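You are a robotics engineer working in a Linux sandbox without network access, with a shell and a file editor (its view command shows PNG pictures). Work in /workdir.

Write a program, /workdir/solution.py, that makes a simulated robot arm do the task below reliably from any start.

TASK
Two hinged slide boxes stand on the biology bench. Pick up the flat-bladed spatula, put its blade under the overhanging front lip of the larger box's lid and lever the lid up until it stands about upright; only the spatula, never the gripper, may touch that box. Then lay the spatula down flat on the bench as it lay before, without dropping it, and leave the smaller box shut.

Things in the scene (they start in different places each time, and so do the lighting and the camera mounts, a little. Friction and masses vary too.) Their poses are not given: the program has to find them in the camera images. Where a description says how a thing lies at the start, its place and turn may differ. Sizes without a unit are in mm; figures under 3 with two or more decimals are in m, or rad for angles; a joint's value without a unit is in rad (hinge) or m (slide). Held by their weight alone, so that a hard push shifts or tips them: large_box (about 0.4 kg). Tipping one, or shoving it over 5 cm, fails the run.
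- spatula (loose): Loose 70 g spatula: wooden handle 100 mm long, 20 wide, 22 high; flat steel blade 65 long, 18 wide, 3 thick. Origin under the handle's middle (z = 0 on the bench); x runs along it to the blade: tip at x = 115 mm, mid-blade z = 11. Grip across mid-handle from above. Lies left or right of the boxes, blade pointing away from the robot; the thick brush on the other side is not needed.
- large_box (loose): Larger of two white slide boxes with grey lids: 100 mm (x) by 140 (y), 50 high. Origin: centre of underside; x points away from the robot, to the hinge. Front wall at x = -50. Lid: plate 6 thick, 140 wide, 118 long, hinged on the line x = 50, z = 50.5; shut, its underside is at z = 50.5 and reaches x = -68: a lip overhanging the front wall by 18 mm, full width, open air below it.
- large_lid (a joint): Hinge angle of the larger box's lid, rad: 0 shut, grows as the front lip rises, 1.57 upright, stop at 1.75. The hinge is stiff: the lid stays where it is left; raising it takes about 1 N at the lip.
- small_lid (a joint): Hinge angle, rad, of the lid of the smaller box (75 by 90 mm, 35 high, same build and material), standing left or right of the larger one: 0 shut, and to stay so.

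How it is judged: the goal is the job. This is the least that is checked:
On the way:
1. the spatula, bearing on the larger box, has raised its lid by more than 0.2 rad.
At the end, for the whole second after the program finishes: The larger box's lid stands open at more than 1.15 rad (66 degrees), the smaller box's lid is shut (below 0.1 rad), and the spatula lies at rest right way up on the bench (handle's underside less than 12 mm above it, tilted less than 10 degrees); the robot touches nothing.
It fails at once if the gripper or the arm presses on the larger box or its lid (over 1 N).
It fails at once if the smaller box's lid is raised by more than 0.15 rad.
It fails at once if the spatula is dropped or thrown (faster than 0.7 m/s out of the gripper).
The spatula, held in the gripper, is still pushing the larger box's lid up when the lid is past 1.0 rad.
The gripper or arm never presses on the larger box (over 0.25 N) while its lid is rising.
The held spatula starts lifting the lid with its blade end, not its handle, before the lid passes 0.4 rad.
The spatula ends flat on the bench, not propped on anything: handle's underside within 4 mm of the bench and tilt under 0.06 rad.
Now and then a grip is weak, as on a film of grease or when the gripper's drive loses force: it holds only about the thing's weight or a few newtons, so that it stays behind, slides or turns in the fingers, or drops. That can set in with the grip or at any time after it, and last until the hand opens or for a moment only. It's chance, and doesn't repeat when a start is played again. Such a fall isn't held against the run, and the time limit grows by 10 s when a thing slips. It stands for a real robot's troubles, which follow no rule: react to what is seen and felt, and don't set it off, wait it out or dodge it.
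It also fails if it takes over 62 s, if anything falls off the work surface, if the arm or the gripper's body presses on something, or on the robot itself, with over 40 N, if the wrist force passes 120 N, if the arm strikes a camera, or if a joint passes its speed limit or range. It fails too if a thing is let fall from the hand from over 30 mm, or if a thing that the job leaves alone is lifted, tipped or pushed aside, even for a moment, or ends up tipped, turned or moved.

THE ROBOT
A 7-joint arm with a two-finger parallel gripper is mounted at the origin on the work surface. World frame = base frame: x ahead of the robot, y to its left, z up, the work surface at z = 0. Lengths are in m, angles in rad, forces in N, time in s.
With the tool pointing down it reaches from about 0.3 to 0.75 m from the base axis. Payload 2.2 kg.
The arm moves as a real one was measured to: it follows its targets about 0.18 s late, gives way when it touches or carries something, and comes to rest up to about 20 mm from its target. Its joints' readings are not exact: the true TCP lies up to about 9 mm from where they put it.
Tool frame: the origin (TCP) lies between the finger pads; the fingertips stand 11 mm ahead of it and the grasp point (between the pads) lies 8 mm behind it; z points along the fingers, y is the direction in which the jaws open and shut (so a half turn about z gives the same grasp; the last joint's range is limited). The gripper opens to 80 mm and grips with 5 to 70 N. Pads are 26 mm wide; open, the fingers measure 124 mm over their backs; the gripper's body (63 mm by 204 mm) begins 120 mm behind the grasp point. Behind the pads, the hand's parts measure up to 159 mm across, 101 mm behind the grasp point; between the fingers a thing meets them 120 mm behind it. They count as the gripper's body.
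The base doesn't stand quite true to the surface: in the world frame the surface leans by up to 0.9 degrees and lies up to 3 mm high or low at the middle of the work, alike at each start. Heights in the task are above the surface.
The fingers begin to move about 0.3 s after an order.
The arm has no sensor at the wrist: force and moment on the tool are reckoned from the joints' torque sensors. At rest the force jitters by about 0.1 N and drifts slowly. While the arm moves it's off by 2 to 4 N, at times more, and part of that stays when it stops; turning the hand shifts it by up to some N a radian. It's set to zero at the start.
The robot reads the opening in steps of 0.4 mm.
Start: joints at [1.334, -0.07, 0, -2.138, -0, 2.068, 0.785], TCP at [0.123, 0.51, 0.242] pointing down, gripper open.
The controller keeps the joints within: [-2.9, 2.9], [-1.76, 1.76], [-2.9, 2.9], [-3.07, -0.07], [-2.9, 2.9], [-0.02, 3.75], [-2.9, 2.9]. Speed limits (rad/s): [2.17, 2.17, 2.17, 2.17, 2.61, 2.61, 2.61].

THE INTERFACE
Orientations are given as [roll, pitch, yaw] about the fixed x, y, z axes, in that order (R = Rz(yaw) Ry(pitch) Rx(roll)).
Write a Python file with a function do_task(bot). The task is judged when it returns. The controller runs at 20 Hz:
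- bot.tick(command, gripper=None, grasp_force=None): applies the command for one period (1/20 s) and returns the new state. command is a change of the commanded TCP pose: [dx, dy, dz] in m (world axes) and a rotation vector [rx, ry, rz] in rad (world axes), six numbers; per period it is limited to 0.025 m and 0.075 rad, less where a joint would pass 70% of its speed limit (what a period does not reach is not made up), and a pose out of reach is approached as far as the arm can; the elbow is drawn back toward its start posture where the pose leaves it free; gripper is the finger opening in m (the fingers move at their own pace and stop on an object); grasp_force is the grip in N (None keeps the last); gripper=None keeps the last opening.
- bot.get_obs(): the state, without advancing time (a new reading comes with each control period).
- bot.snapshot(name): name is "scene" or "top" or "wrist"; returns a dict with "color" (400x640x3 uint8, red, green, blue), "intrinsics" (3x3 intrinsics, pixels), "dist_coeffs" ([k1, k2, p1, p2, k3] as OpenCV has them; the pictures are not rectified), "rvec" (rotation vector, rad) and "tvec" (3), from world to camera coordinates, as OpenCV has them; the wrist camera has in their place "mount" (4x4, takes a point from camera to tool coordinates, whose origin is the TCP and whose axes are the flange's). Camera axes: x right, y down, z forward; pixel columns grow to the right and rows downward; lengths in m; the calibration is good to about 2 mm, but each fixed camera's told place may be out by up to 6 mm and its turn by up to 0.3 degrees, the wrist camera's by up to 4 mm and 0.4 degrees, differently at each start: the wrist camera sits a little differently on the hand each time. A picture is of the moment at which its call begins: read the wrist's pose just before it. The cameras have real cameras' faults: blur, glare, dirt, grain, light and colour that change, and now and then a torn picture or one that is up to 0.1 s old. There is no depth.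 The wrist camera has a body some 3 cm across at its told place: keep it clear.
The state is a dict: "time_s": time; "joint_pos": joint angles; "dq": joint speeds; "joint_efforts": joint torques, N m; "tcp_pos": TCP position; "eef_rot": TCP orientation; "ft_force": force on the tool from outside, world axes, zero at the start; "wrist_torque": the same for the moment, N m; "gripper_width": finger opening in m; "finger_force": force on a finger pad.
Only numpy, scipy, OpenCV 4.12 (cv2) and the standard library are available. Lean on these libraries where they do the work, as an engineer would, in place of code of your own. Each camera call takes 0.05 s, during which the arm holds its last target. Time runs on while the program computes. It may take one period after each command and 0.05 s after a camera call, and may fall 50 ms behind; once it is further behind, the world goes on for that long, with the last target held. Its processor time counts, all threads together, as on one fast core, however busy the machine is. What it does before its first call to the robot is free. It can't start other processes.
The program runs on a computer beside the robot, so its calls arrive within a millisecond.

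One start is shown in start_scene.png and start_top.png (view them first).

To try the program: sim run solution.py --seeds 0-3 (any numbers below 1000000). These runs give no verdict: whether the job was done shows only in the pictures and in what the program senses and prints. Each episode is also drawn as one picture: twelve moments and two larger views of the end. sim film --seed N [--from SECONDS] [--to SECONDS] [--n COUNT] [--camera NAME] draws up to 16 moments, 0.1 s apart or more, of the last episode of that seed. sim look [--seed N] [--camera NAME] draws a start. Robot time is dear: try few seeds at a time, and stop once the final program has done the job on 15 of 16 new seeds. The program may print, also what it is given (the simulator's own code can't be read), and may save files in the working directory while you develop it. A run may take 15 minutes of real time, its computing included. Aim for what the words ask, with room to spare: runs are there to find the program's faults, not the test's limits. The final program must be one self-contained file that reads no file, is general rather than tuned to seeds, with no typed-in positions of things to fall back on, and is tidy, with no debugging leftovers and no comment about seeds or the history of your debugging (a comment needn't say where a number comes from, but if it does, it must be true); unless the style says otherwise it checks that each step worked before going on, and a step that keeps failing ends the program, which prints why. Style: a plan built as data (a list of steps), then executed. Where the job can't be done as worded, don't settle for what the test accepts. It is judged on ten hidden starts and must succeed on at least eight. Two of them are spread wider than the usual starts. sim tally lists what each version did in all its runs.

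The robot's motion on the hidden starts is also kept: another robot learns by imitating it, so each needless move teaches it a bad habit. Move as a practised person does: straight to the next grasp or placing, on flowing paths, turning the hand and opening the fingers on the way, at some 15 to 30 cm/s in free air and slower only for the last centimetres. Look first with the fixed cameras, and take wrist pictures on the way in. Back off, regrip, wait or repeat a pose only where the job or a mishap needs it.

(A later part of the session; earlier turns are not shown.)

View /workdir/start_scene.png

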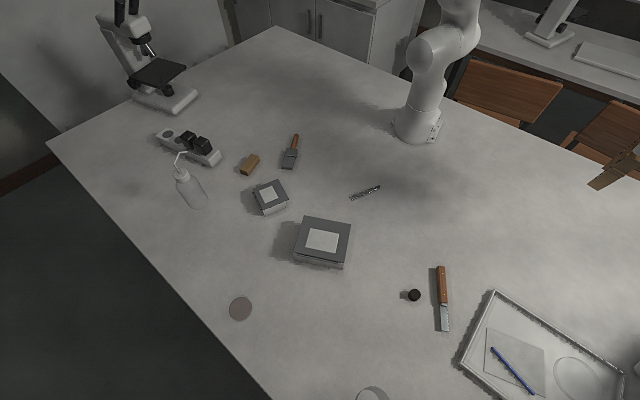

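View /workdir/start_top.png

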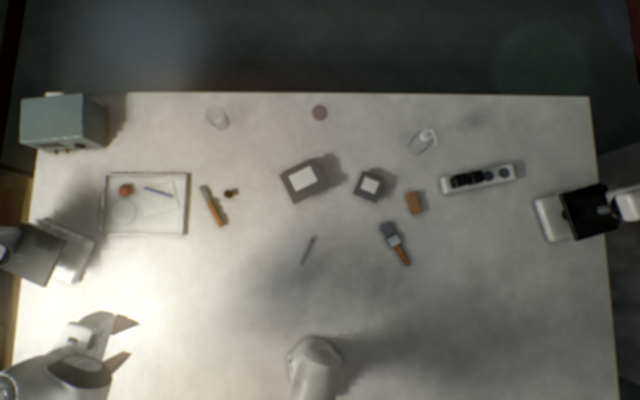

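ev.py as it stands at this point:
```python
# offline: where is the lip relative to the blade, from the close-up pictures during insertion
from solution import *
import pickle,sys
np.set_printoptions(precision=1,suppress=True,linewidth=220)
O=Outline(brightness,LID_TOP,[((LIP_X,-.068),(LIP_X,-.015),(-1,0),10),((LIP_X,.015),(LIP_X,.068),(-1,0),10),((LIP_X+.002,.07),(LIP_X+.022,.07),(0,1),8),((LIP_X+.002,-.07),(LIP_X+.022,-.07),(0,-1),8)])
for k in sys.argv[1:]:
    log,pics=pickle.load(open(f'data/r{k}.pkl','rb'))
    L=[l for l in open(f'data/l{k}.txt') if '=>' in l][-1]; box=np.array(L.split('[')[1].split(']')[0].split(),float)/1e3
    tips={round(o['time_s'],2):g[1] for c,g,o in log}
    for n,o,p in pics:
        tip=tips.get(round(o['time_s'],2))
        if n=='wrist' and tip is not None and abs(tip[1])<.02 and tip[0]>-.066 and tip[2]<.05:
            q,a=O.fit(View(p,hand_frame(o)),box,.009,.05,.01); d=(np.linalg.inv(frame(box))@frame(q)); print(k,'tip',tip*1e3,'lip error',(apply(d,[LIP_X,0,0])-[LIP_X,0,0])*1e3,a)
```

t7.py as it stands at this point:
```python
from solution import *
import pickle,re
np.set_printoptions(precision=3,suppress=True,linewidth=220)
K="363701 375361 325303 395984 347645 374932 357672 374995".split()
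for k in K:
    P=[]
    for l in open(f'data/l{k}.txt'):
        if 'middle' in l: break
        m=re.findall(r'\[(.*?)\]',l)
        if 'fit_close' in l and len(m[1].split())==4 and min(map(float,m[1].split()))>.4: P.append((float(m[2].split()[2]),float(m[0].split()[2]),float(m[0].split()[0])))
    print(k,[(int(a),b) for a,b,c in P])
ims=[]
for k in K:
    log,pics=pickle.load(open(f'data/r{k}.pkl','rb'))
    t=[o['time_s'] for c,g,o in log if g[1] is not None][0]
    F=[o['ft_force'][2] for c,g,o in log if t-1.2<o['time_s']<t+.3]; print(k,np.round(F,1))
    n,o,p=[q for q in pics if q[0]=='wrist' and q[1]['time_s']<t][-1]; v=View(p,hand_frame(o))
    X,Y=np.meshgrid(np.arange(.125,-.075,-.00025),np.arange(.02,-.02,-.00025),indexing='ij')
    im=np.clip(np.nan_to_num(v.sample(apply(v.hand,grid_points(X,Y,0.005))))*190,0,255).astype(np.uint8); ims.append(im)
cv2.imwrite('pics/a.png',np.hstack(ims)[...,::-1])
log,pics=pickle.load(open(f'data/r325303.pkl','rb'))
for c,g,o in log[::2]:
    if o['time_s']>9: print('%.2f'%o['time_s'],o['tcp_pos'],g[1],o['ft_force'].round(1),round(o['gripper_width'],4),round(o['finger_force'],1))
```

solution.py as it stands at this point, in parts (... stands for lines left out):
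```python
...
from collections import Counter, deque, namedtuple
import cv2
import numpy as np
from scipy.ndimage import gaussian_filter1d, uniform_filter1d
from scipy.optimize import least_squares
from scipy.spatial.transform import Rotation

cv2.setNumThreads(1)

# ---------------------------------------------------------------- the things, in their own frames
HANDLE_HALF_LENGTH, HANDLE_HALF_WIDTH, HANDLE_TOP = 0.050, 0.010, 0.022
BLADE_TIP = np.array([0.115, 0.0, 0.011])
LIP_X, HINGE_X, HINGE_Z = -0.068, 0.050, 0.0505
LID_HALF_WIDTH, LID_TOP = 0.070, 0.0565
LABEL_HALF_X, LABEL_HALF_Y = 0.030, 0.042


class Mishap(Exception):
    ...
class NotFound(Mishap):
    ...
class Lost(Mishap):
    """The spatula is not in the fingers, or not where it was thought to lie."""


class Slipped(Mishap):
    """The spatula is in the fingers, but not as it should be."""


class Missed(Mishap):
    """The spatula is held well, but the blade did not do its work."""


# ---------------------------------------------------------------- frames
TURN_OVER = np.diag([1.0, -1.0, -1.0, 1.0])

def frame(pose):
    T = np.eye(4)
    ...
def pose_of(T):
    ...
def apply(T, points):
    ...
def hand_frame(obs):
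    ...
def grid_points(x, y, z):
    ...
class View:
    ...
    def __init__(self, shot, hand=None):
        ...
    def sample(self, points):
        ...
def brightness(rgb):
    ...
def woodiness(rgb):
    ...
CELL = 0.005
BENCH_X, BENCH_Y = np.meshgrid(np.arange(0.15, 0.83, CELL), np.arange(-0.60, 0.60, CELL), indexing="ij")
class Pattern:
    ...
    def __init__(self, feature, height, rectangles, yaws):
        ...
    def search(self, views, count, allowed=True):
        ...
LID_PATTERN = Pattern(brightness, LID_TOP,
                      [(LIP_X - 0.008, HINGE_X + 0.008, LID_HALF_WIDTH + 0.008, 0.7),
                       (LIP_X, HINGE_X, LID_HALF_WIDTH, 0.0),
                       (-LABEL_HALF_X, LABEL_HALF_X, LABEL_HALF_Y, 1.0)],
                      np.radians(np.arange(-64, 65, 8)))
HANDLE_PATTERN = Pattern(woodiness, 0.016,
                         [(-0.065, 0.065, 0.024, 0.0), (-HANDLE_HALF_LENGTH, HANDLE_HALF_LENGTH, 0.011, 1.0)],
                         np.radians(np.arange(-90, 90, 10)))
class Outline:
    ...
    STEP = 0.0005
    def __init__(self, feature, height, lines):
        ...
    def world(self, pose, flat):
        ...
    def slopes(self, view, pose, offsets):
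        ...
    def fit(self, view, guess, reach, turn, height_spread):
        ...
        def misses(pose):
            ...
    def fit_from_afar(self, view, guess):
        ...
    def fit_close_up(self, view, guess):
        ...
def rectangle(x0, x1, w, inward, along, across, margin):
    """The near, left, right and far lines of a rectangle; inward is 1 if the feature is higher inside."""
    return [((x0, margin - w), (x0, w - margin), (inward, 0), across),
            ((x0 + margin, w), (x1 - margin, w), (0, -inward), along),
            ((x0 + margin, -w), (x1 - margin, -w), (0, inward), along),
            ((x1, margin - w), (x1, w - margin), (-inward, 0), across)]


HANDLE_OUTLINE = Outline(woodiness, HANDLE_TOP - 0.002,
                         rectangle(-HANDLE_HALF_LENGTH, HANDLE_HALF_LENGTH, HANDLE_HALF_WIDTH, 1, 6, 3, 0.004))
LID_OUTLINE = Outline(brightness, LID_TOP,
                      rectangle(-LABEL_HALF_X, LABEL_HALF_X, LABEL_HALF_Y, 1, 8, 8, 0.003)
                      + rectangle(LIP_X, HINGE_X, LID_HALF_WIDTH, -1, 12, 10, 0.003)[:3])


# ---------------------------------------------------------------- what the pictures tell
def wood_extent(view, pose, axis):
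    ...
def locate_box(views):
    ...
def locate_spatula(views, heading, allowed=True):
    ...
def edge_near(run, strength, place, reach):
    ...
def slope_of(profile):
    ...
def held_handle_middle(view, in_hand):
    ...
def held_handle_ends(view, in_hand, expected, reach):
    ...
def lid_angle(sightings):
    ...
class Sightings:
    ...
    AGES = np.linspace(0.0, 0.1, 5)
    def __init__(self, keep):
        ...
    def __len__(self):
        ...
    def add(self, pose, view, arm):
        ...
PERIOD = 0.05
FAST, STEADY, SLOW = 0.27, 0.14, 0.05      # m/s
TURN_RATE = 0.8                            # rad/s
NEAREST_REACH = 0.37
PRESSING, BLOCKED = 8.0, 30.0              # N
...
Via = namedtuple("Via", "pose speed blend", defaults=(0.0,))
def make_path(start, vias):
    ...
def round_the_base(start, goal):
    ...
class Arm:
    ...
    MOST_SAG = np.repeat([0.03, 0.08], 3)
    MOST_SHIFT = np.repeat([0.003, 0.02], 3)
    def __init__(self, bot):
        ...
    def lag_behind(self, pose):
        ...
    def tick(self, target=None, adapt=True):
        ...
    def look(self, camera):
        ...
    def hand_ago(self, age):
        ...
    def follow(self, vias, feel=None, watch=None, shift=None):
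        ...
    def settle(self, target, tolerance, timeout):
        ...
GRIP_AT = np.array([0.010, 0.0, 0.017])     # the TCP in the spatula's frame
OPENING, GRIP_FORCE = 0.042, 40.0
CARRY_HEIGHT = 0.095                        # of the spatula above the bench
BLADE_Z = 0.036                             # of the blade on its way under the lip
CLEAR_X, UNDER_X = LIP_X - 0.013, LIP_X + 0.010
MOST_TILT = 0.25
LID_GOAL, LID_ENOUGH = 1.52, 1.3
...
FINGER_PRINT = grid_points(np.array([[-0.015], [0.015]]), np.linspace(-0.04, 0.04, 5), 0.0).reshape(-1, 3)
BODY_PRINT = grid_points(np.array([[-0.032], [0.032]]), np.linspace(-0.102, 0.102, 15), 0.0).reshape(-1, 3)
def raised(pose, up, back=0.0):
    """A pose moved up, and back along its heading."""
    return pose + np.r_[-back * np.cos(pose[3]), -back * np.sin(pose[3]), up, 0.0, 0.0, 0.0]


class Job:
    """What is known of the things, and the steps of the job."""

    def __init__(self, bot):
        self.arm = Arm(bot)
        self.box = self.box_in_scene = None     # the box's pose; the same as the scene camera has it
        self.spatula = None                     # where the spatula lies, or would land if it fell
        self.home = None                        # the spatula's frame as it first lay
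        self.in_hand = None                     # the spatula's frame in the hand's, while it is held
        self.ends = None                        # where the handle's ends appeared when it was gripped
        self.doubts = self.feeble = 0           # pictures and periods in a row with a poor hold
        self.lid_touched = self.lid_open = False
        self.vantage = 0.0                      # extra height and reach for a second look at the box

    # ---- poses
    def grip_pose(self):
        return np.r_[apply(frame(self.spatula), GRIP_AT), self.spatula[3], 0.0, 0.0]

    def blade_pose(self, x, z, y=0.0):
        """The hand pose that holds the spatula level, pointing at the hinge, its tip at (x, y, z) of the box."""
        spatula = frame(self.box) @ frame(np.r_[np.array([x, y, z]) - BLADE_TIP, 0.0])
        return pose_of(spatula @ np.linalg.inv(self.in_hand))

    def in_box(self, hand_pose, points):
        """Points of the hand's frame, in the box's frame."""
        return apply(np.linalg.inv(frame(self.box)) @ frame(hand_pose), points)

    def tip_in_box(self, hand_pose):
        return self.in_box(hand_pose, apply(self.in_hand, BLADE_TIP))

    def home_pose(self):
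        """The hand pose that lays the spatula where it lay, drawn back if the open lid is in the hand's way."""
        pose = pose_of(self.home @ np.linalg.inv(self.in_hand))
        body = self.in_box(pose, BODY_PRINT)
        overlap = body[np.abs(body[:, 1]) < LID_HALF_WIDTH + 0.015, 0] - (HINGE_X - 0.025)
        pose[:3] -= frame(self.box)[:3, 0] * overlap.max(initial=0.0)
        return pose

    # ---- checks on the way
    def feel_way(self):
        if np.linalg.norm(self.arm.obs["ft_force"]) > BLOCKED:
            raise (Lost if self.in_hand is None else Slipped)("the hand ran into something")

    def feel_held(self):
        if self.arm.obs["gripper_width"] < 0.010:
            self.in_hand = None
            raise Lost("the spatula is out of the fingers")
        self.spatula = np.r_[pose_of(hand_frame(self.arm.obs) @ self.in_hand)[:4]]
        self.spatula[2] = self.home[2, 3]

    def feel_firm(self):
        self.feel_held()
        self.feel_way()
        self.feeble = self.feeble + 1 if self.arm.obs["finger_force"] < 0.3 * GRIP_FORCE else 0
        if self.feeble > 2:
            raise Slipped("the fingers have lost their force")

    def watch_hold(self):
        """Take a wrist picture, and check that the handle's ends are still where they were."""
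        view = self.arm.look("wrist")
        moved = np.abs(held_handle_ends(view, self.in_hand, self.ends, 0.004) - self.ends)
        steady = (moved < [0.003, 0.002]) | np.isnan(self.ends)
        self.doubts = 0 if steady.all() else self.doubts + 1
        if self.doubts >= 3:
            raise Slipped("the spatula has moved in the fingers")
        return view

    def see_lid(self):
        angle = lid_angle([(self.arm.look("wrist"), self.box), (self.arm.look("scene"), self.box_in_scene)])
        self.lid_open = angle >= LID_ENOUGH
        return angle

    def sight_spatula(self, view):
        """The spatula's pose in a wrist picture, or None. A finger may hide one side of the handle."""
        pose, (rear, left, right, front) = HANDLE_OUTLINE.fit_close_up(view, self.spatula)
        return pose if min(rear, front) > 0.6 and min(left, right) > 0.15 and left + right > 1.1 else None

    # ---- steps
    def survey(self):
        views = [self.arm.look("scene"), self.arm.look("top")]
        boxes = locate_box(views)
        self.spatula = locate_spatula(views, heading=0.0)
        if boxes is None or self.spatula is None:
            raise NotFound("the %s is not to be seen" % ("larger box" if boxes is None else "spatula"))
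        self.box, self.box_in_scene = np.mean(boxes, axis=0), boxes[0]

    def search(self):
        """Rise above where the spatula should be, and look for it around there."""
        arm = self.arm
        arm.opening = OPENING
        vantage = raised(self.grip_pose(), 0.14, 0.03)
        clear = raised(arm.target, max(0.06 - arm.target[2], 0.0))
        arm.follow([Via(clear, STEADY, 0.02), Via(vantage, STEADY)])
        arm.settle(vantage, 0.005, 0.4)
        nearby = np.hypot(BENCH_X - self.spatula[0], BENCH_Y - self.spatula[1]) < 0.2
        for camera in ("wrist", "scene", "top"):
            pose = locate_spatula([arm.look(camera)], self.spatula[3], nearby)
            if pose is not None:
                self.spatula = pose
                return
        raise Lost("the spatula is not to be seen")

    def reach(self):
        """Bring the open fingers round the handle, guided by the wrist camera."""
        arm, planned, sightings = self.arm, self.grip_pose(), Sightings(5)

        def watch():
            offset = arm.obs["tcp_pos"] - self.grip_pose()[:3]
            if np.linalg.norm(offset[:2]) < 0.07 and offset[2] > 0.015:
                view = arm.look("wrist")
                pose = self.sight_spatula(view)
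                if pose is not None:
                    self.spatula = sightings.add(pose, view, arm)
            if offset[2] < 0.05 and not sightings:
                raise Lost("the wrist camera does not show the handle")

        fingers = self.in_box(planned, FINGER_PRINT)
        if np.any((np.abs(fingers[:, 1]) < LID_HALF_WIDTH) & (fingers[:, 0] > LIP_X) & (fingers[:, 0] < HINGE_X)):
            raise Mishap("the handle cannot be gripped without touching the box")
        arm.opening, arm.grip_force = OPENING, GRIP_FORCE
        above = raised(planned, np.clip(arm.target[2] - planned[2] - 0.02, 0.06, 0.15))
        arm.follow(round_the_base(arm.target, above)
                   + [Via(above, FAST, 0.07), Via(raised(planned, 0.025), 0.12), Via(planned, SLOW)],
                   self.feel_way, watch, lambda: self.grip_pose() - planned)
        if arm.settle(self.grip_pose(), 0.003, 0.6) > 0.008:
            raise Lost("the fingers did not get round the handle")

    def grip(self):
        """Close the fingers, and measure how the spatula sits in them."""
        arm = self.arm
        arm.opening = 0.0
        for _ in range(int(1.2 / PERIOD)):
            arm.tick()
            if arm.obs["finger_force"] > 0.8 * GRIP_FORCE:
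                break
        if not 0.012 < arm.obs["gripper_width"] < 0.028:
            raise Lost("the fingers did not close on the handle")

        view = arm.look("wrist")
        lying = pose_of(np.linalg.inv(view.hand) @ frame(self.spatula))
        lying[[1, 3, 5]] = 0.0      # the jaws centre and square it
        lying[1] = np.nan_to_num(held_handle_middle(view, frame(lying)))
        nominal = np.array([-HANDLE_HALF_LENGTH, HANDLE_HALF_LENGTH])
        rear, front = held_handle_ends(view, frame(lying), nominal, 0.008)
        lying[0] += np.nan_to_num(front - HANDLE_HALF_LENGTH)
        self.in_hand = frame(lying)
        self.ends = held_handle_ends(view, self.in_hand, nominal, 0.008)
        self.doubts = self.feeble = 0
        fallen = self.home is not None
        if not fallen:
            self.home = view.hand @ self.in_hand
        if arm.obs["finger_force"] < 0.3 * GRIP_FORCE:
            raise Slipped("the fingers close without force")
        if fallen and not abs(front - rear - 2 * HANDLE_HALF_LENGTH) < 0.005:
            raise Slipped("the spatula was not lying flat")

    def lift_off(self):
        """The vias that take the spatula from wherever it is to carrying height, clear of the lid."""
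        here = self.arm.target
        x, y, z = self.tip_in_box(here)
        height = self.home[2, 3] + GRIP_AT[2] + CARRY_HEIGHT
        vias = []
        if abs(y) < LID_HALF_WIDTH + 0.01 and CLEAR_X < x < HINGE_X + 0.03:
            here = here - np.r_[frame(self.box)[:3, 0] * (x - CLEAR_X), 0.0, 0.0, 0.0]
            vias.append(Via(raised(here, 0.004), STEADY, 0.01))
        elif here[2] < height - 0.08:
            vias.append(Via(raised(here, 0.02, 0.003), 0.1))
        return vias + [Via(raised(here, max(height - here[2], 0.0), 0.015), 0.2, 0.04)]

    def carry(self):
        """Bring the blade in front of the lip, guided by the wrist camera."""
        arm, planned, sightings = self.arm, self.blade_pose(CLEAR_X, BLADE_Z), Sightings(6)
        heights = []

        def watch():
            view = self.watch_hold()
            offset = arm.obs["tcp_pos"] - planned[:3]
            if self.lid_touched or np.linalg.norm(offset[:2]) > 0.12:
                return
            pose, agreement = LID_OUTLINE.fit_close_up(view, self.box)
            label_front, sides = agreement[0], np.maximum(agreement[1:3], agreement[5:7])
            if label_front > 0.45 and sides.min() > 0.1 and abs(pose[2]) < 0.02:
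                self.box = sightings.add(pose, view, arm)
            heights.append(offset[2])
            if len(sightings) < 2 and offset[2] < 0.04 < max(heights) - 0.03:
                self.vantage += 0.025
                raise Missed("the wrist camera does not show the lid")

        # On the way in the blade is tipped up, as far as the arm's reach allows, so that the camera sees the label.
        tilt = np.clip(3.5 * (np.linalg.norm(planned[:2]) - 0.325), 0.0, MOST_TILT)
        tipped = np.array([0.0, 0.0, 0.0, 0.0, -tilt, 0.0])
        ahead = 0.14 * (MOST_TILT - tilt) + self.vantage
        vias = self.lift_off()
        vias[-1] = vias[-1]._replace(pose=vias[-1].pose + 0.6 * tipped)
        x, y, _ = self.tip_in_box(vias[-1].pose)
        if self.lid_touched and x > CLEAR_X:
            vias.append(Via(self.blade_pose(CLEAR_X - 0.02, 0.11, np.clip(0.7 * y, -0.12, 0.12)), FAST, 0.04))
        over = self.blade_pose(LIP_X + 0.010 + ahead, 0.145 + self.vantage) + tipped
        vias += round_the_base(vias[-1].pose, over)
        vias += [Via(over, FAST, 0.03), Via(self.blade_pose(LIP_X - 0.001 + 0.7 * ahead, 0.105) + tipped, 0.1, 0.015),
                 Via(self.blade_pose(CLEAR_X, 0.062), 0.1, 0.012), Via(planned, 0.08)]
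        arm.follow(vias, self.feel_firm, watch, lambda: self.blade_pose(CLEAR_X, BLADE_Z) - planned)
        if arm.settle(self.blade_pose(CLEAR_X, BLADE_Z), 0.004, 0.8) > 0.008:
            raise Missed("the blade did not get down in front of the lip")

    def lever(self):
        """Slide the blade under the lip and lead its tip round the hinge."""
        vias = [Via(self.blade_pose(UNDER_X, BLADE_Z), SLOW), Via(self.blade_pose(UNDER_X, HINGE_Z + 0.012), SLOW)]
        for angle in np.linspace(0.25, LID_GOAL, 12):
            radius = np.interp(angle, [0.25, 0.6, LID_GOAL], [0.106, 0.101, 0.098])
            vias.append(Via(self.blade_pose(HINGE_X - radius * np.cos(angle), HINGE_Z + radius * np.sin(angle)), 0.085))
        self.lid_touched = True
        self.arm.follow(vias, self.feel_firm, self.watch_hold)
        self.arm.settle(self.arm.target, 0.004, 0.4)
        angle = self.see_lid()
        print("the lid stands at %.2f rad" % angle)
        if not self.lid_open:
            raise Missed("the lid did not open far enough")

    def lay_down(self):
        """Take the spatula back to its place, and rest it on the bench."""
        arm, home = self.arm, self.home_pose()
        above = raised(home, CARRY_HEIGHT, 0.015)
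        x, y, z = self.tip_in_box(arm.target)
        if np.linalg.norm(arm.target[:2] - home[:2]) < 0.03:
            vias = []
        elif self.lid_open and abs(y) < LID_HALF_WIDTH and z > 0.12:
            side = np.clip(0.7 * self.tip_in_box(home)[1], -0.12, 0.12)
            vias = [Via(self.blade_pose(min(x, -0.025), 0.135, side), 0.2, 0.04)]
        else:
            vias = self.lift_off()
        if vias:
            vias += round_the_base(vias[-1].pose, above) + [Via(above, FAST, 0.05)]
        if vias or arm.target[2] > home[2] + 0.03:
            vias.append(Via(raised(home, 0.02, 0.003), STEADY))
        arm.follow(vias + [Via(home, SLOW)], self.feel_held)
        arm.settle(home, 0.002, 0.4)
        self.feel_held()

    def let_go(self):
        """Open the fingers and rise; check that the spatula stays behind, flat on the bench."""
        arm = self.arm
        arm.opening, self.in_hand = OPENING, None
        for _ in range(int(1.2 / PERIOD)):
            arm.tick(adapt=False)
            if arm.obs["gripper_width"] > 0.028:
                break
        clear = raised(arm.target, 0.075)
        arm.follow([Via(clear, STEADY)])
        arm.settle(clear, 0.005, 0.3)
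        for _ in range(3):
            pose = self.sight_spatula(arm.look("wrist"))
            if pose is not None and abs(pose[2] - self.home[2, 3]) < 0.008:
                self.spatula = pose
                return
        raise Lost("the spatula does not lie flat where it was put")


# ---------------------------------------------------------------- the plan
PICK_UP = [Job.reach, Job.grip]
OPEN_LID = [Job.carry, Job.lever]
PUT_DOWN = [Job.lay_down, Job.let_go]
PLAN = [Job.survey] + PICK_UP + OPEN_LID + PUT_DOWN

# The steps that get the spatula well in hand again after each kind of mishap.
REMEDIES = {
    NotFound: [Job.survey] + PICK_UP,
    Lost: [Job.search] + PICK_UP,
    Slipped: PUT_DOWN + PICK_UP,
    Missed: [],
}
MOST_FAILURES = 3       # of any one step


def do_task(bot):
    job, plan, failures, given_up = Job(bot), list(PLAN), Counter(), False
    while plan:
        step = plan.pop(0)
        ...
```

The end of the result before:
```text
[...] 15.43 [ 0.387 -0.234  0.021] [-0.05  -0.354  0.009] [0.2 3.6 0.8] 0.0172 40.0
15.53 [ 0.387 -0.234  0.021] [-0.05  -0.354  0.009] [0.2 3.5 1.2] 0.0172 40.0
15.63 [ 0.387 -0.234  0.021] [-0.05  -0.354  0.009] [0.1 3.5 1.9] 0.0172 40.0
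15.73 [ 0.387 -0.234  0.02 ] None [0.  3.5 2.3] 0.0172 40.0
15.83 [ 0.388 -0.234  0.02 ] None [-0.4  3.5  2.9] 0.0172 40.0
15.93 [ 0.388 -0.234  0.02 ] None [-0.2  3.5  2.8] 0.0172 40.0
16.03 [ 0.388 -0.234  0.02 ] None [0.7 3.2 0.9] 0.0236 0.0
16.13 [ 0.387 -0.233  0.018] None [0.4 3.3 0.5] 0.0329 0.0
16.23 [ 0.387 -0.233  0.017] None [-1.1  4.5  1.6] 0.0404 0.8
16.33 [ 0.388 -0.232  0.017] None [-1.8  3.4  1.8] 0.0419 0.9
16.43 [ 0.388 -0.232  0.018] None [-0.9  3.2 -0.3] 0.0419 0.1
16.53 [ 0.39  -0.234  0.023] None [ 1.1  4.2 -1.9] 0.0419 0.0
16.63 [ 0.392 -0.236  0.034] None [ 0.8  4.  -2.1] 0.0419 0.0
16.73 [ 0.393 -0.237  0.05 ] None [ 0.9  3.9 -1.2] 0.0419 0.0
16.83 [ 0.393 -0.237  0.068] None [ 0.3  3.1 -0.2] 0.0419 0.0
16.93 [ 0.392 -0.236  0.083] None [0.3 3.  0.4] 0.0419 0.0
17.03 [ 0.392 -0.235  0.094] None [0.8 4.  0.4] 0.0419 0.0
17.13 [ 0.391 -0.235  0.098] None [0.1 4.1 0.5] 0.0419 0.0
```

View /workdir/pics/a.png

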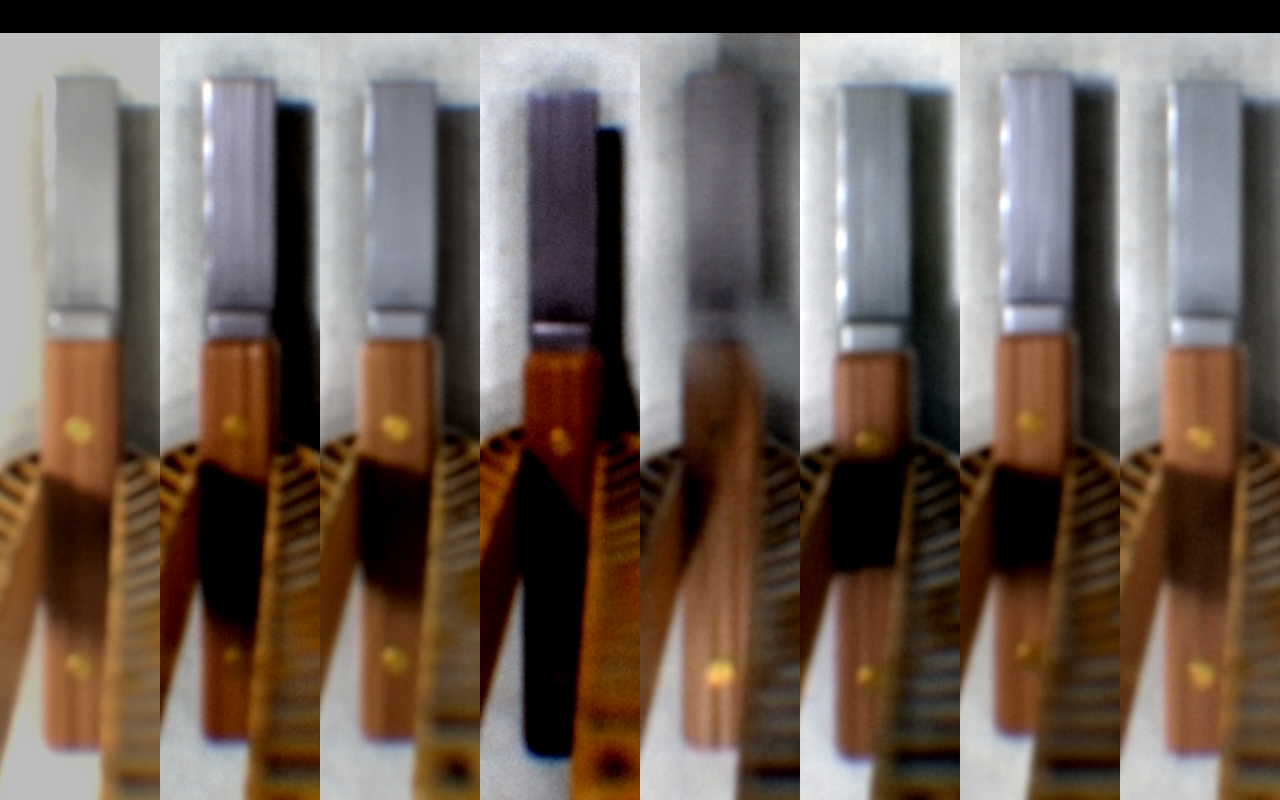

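```bash
cd /workdir; python3 - <<'E'
s=open('solution.py').read()
def rep(a,b):
    global s
    assert s.count(a)==1,a
    s=s.replace(a,b)
rep('''BLADE_TIP = ''','''WOOD_ENDS = np.array([-0.047, 0.050])       # as seen from above: the rear end is rounded off
BLADE_TIP = ''')
rep("rectangle(-HANDLE_HALF_LENGTH, HANDLE_HALF_LENGTH, HANDLE_HALF_WIDTH, 1, 6, 3, 0.004))","rectangle(*WOOD_ENDS, HANDLE_HALF_WIDTH, 1, 6, 3, 0.004))")
rep('''HANDLE_OUTLINE = Outline(woodiness, HANDLE_TOP - 0.002,
                         rect''','''HANDLE_OUTLINE = Outline(woodiness, HANDLE_TOP - 0.002, rect''')
rep('''        nominal = np.array([-HANDLE_HALF_LENGTH, HANDLE_HALF_LENGTH])
        rear, front = held_handle_ends(view, frame(lying), nominal, 0.008)
        lying[0] += np.nan_to_num(front - HANDLE_HALF_LENGTH)
''','''        rear, front = held_handle_ends(view, frame(lying), WOOD_ENDS, 0.008) - WOOD_ENDS
        lying[0] += np.nan_to_num(front)
''')
rep("self.in_hand, nominal, 0.008)","self.in_hand, WOOD_ENDS, 0.008)")
rep("abs(front - rear - 2 * HANDLE_HALF_LENGTH) < 0.005","abs(front - rear) < 0.005")
rep('''class Missed(''','''class Feeble(Mishap):
    """The fingers have no force, and the spatula is still on the bench between them."""


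class Missed(''')
rep('''            raise Slipped("the fingers have lost their force")''','''            on_bench = self.arm.obs["tcp_pos"][2] < self.grip_pose()[2] + 0.008
            raise (Feeble if on_bench else Slipped)("the fingers have lost their force")''')
rep('''raise Slipped("the fingers close without force")''','''raise Feeble("the fingers close without force")''')
rep('''    def let_go(self):
        """Open the fingers and rise; check that the spatula stays behind, flat on the bench."""
        arm = self.arm
''','''    def sink_back(self):
        """Bring the fingers back down round the spatula, which they have hardly lifted."""
        rest = self.arm.target.copy()
        rest[2] = self.grip_pose()[2]
        self.arm.follow([Via(rest, SLOW)], self.feel_held)
        self.arm.settle(rest, 0.003, 0.4)
        self.feel_held()

    def let_go(self):
        arm = self.arm
''')
rep('''            if arm.obs["gripper_width"] > 0.028:
                break
        clear''','''            if arm.obs["gripper_width"] > 0.028:
                return
        raise Mishap("the fingers do not open")

    def rise(self):
        """Take the hand away, and check that the spatula stays behind, flat on the bench."""
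        arm = self.arm
        clear''')
rep("[Job.lay_down, Job.let_go]","[Job.lay_down, Job.let_go, Job.rise]")
rep('''    Missed: [],''','''    Feeble: [Job.sink_back, Job.let_go, Job.grip],
    Missed: [],''')
rep("MOST_FAILURES = 3","MOST_FAILURES = 5")
rep("[0.106, 0.101, 0.098]","[0.106, 0.102, 0.099]")
rep("raised(here, 0.02, 0.003)","raised(here, 0.02, 0.005)")
open('solution.py','w').write(s)
E
python3 - <<'E'
import pickle,cv2,numpy as np
from solution import *
rows=[]
for k in "325303 395984 347645 374932 357672 374995".split():
    log,pics=pickle.load(open(f'/workdir/data/r{k}.pkl','rb'))
    V=[View(pics[0][2]),View(pics[1][2])]; b=locate_box(V)[0]
    X,Y=np.meshgrid(np.arange(.11,-.11,-.0007),np.arange(.11,-.11,-.0007),indexing='ij')
    c=[]
    for v in (V[0],View(pics[-2][2])):
        im=np.ascontiguousarray(np.clip(np.nan_to_num(v.sample(apply(frame(b),grid_points(X,Y,0.05))))*190,0,255).astype(np.uint8))
        cv2.rectangle(im,(57,86),(257,229),(255,0,0),1); c.append(im)
    rows.append(np.vstack(c))
cv2.imwrite('/workdir/pics/a.png',np.hstack(rows)[...,::-1])
E
cat solution.py rec.py > dev.py; sim run dev.py --seeds 10-15 | grep -v drawn;  python3 ev.py 382786 361851 401113 330907 377242 356413 
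```

View /workdir/pics/a.png

```text
seed 10: ran (22.52 s, 0.27 s of it while the program computed)
  peaks (forces smoothed over 0.04 s; joint_speed as a share of its limit): {'wrist_N': 2.64, 'joint_speed': 0.44}
  printed:
    5.9 s, carry: the fingers have lost their force
    6.2 s, sink_back: the spatula is out of the fingers
    the lid stands at 1.55 rad
    done: the lid is open and the spatula lies on the bench
    rec 382786 q4min -2.70 box [ 0.626  0.095  0.003 -0.198] deepest -53.4 z at lip 39.2
seed 11: stopped at 42.63 s: the program stopped with an error, or used up its computing time (42.63 s, 0.18 s of it while the program computed)
  peaks (forces smoothed over 0.04 s; joint_speed as a share of its limit): {'wrist_N': 2.78, 'joint_speed': 0.47}
  printed:
    Traceback (most recent call last):
      File "/workdir/dev.py", line 847, in do_task
        _pk.dump((r.log,r.pics),open('data/r%d.pkl'%k,'wb')); open('data/l%d.txt'%k,'w').write('\n'.join(_L))
        ~~~~~~~~^^^^^^^^^^^^^^^^^^^^^^^^^^^^^^^^^^^^^^^^^^^^
    OSError: [Errno 27] File too large
    the lid stands at 0.00 rad
    13.3 s, lever: the lid did not open far enough
    the lid stands at 0.00 rad
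    19.3 s, lever: the lid did not open far enough
    the lid stands at 0.00 rad
    25.3 s, lever: the lid did not open far enough
    the lid stands at 0.00 rad
    31.3 s, lever: the lid did not open far enough
    the lid stands at 1.55 rad
    done: the lid is open and the spatula lies on the bench
    rec 361851 q4min -2.84 box [ 0.609 -0.     0.004 -0.659] deepest -53.8 z at lip 36.7
seed 12: ran (17.34 s, 0.19 s of it while the program computed)
  peaks (forces smoothed over 0.04 s; joint_speed as a share of its limit): {'wrist_N': 3.45, 'joint_speed': 0.52}
  printed:
    the lid stands at 1.50 rad
    done: the lid is open and the spatula lies on the bench
    rec 401113 q4min -2.78 box [ 0.587 -0.071  0.01   0.272] deepest -53.5 z at lip 39.2
seed 13: ran (17.52 s, 0.27 s of it while the program computed)
  peaks (forces smoothed over 0.04 s; joint_speed as a share of its limit): {'wrist_N': 4.09, 'joint_speed': 0.35}
  printed:
    the lid stands at 1.55 rad
    done: the lid is open and the spatula lies on the bench
    rec 330907 q4min -2.74 box [ 0.617 -0.157  0.009 -0.18 ] deepest -53.4 z at lip 39.8
seed 14: ran (18.94 s, 0.19 s of it while the program computed)
  peaks (forces smoothed over 0.04 s; joint_speed as a share of its limit): {'wrist_N': 2.83, 'joint_speed': 0.44}
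  printed:
    the lid stands at 1.50 rad
    done: the lid is open and the spatula lies on the bench
    rec 377242 q4min -2.68 box [ 0.609 -0.203  0.006  0.263] deepest -54.1 z at lip 35.2
seed 15: ran (20.18 s, 0.18 s of it while the program computed)
  peaks (forces smoothed over 0.04 s; joint_speed as a share of its limit): {'wrist_N': 2.65, 'joint_speed': 0.4}
  printed:
    the lid stands at 1.50 rad
    done: the lid is open and the spatula lies on the bench
    rec 356413 q4min -2.82 box [ 0.578  0.21   0.009 -0.106] deepest -53.3 z at lip 38.3
6 run
382786 tip [-65.2   0.6  39.6] lip error [ 0.2 -1.8  0.2] [0.8 1.  0.5 0.5]
382786 tip [-59.8   0.4  40.2] lip error [ 0.2 -1.8  0.2] [0.8 1.  0.9 0.5]
382786 tip [-57.    0.5  42.3] lip error [ 0.2 -1.8  0.3] [0.8 1.  1.  0.6]
382786 tip [-55.    1.7  45. ] lip error [ 0.2 -2.   0.5] [0.7 1.  1.  0.8]
Traceback (most recent call last):
  File "/workdir/ev.py", line 7, in <module>
    log,pics=pickle.load(open(f'data/r{k}.pkl','rb'))
             ~~~~~~~~~~~^^^^^^^^^^^^^^^^^^^^^^^^^^^^^
_pickle.UnpicklingError: pickle data was truncated
```

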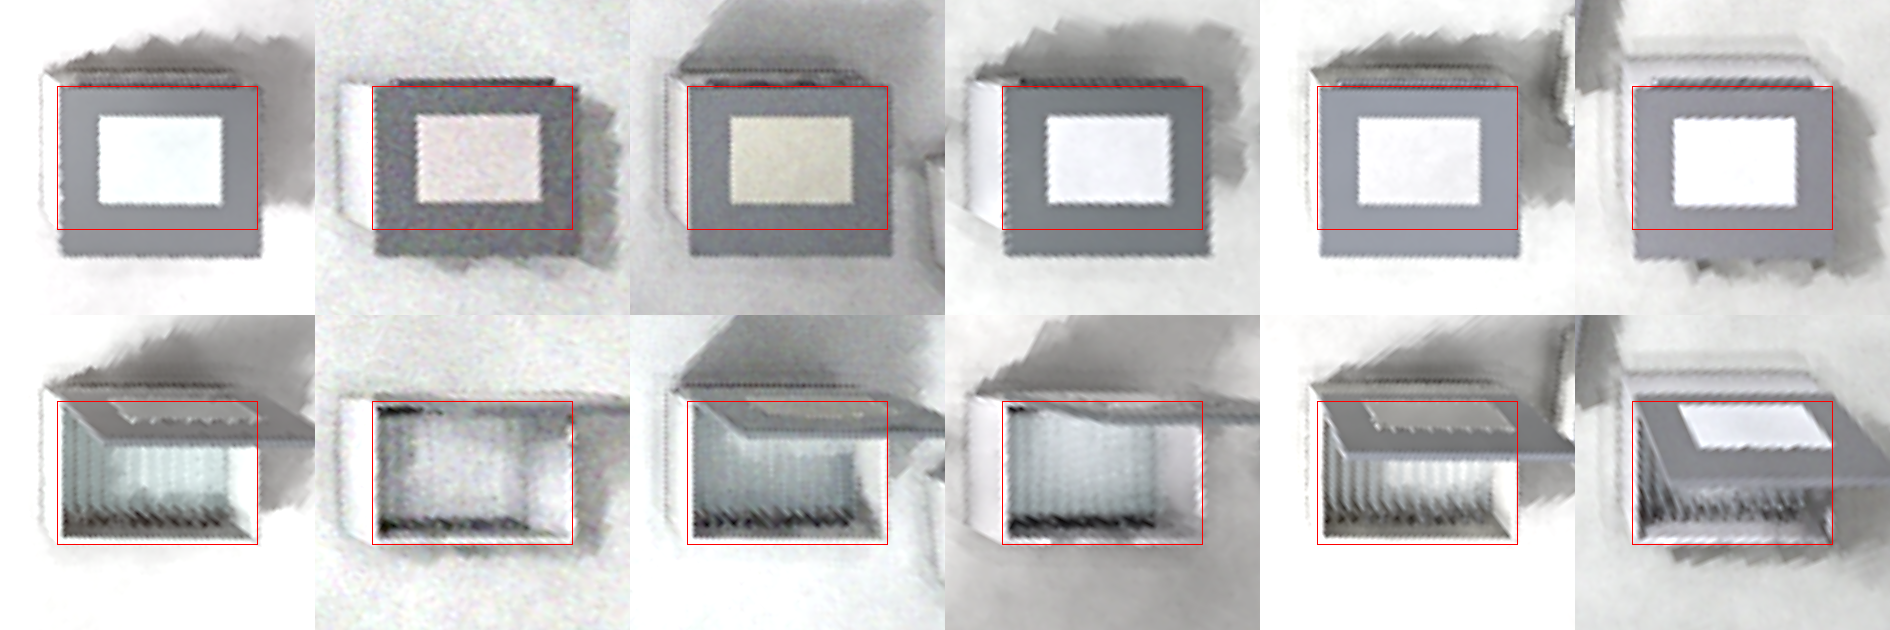

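```bash
cd /workdir; python3 ev.py 401113 330907 377242 356413; sim film --seed 11 --from 9 --to 15 --n 8 --camera wrist; ls -t pics | head -8
```

```text
401113 tip [-65.4   0.8  39.7] lip error [-25.2 -57.9 114.3] [1.  0.7 0.5 0. ]
401113 tip [-59.1   0.4  40.5] lip error [-4.1 -1.7  4. ] [1.  0.9 0.8 0.5]
401113 tip [-55.5  -1.   42.7] lip error [-2.1 -3.1  8.7] [0.7 0.5 1.  0. ]
401113 tip [-54.4  -2.5  44.9] lip error [-16.4 -50.3 100.3] [0.7 0.6 1.  0. ]
401113 tip [-53.5  -2.4  49.3] lip error [-5.4 -7.7 16.6] [1.  0.8 1.  0. ]
330907 tip [-64.8   0.3  40.2] lip error [-3.6  1.9 -0.7] [0.8 0.9 0.5 0.5]
330907 tip [-59.6   0.2  40.7] lip error [-3.5  2.1 -0.9] [0.7 1.  0.8 0.8]
330907 tip [-57.    0.4  42.6] lip error [-3.1  1.9 -0.8] [0.6 1.  0.9 0.9]
330907 tip [-54.8   0.3  45.2] lip error [-1.3  1.3 -0.5] [0.9 1.  1.  1. ]
330907 tip [-53.4   0.9  49.5] lip error [-0.9  1.2  1.1] [0. 1. 1. 1.]
377242 tip [-64.    1.   36.3] lip error [-2.3  1.1  1.2] [0.7 0.5 0.5 0.1]
377242 tip [-56.9   0.8  39.4] lip error [-16.3 -39.7  80.5] [1.  0.6 0.9 0. ]
377242 tip [-54.2  -2.5  41.7] lip error [-2.3  0.7  2.1] [1.  0.6 1.  0.1]
377242 tip [-54.2  -5.1  45.4] lip error [-3.  -0.5  4.9] [0.9 0.6 1.  0. ]
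356413 tip [-65.4  -1.   39.3] lip error [-2.5 -0.8 -1.6] [0.3 0.7 0.5 0.1]
356413 tip [-59.2  -0.8  41.4] lip error [-1.6 -0.9 -0.9] [0.4 0.6 0.9 0.2]
356413 tip [-55.3   0.7  44.2] lip error [-0.2 -1.7  0.2] [0.2 0.6 1.  0. ]
356413 tip [-53.9   2.   46.3] lip error [-5.5 -1.2 -1.6] [0.4 0.6 1.  0.1]
picture: /workdir/pics/part_0_11.png
part_0_11.png
film_41_15.png
film_41_14.png
film_41_13.png
film_41_12.png
film_41_11.png
film_41_10.png
a.png
```

View /workdir/pics/part_0_11.png

View /workdir/pics/film_41_11.png

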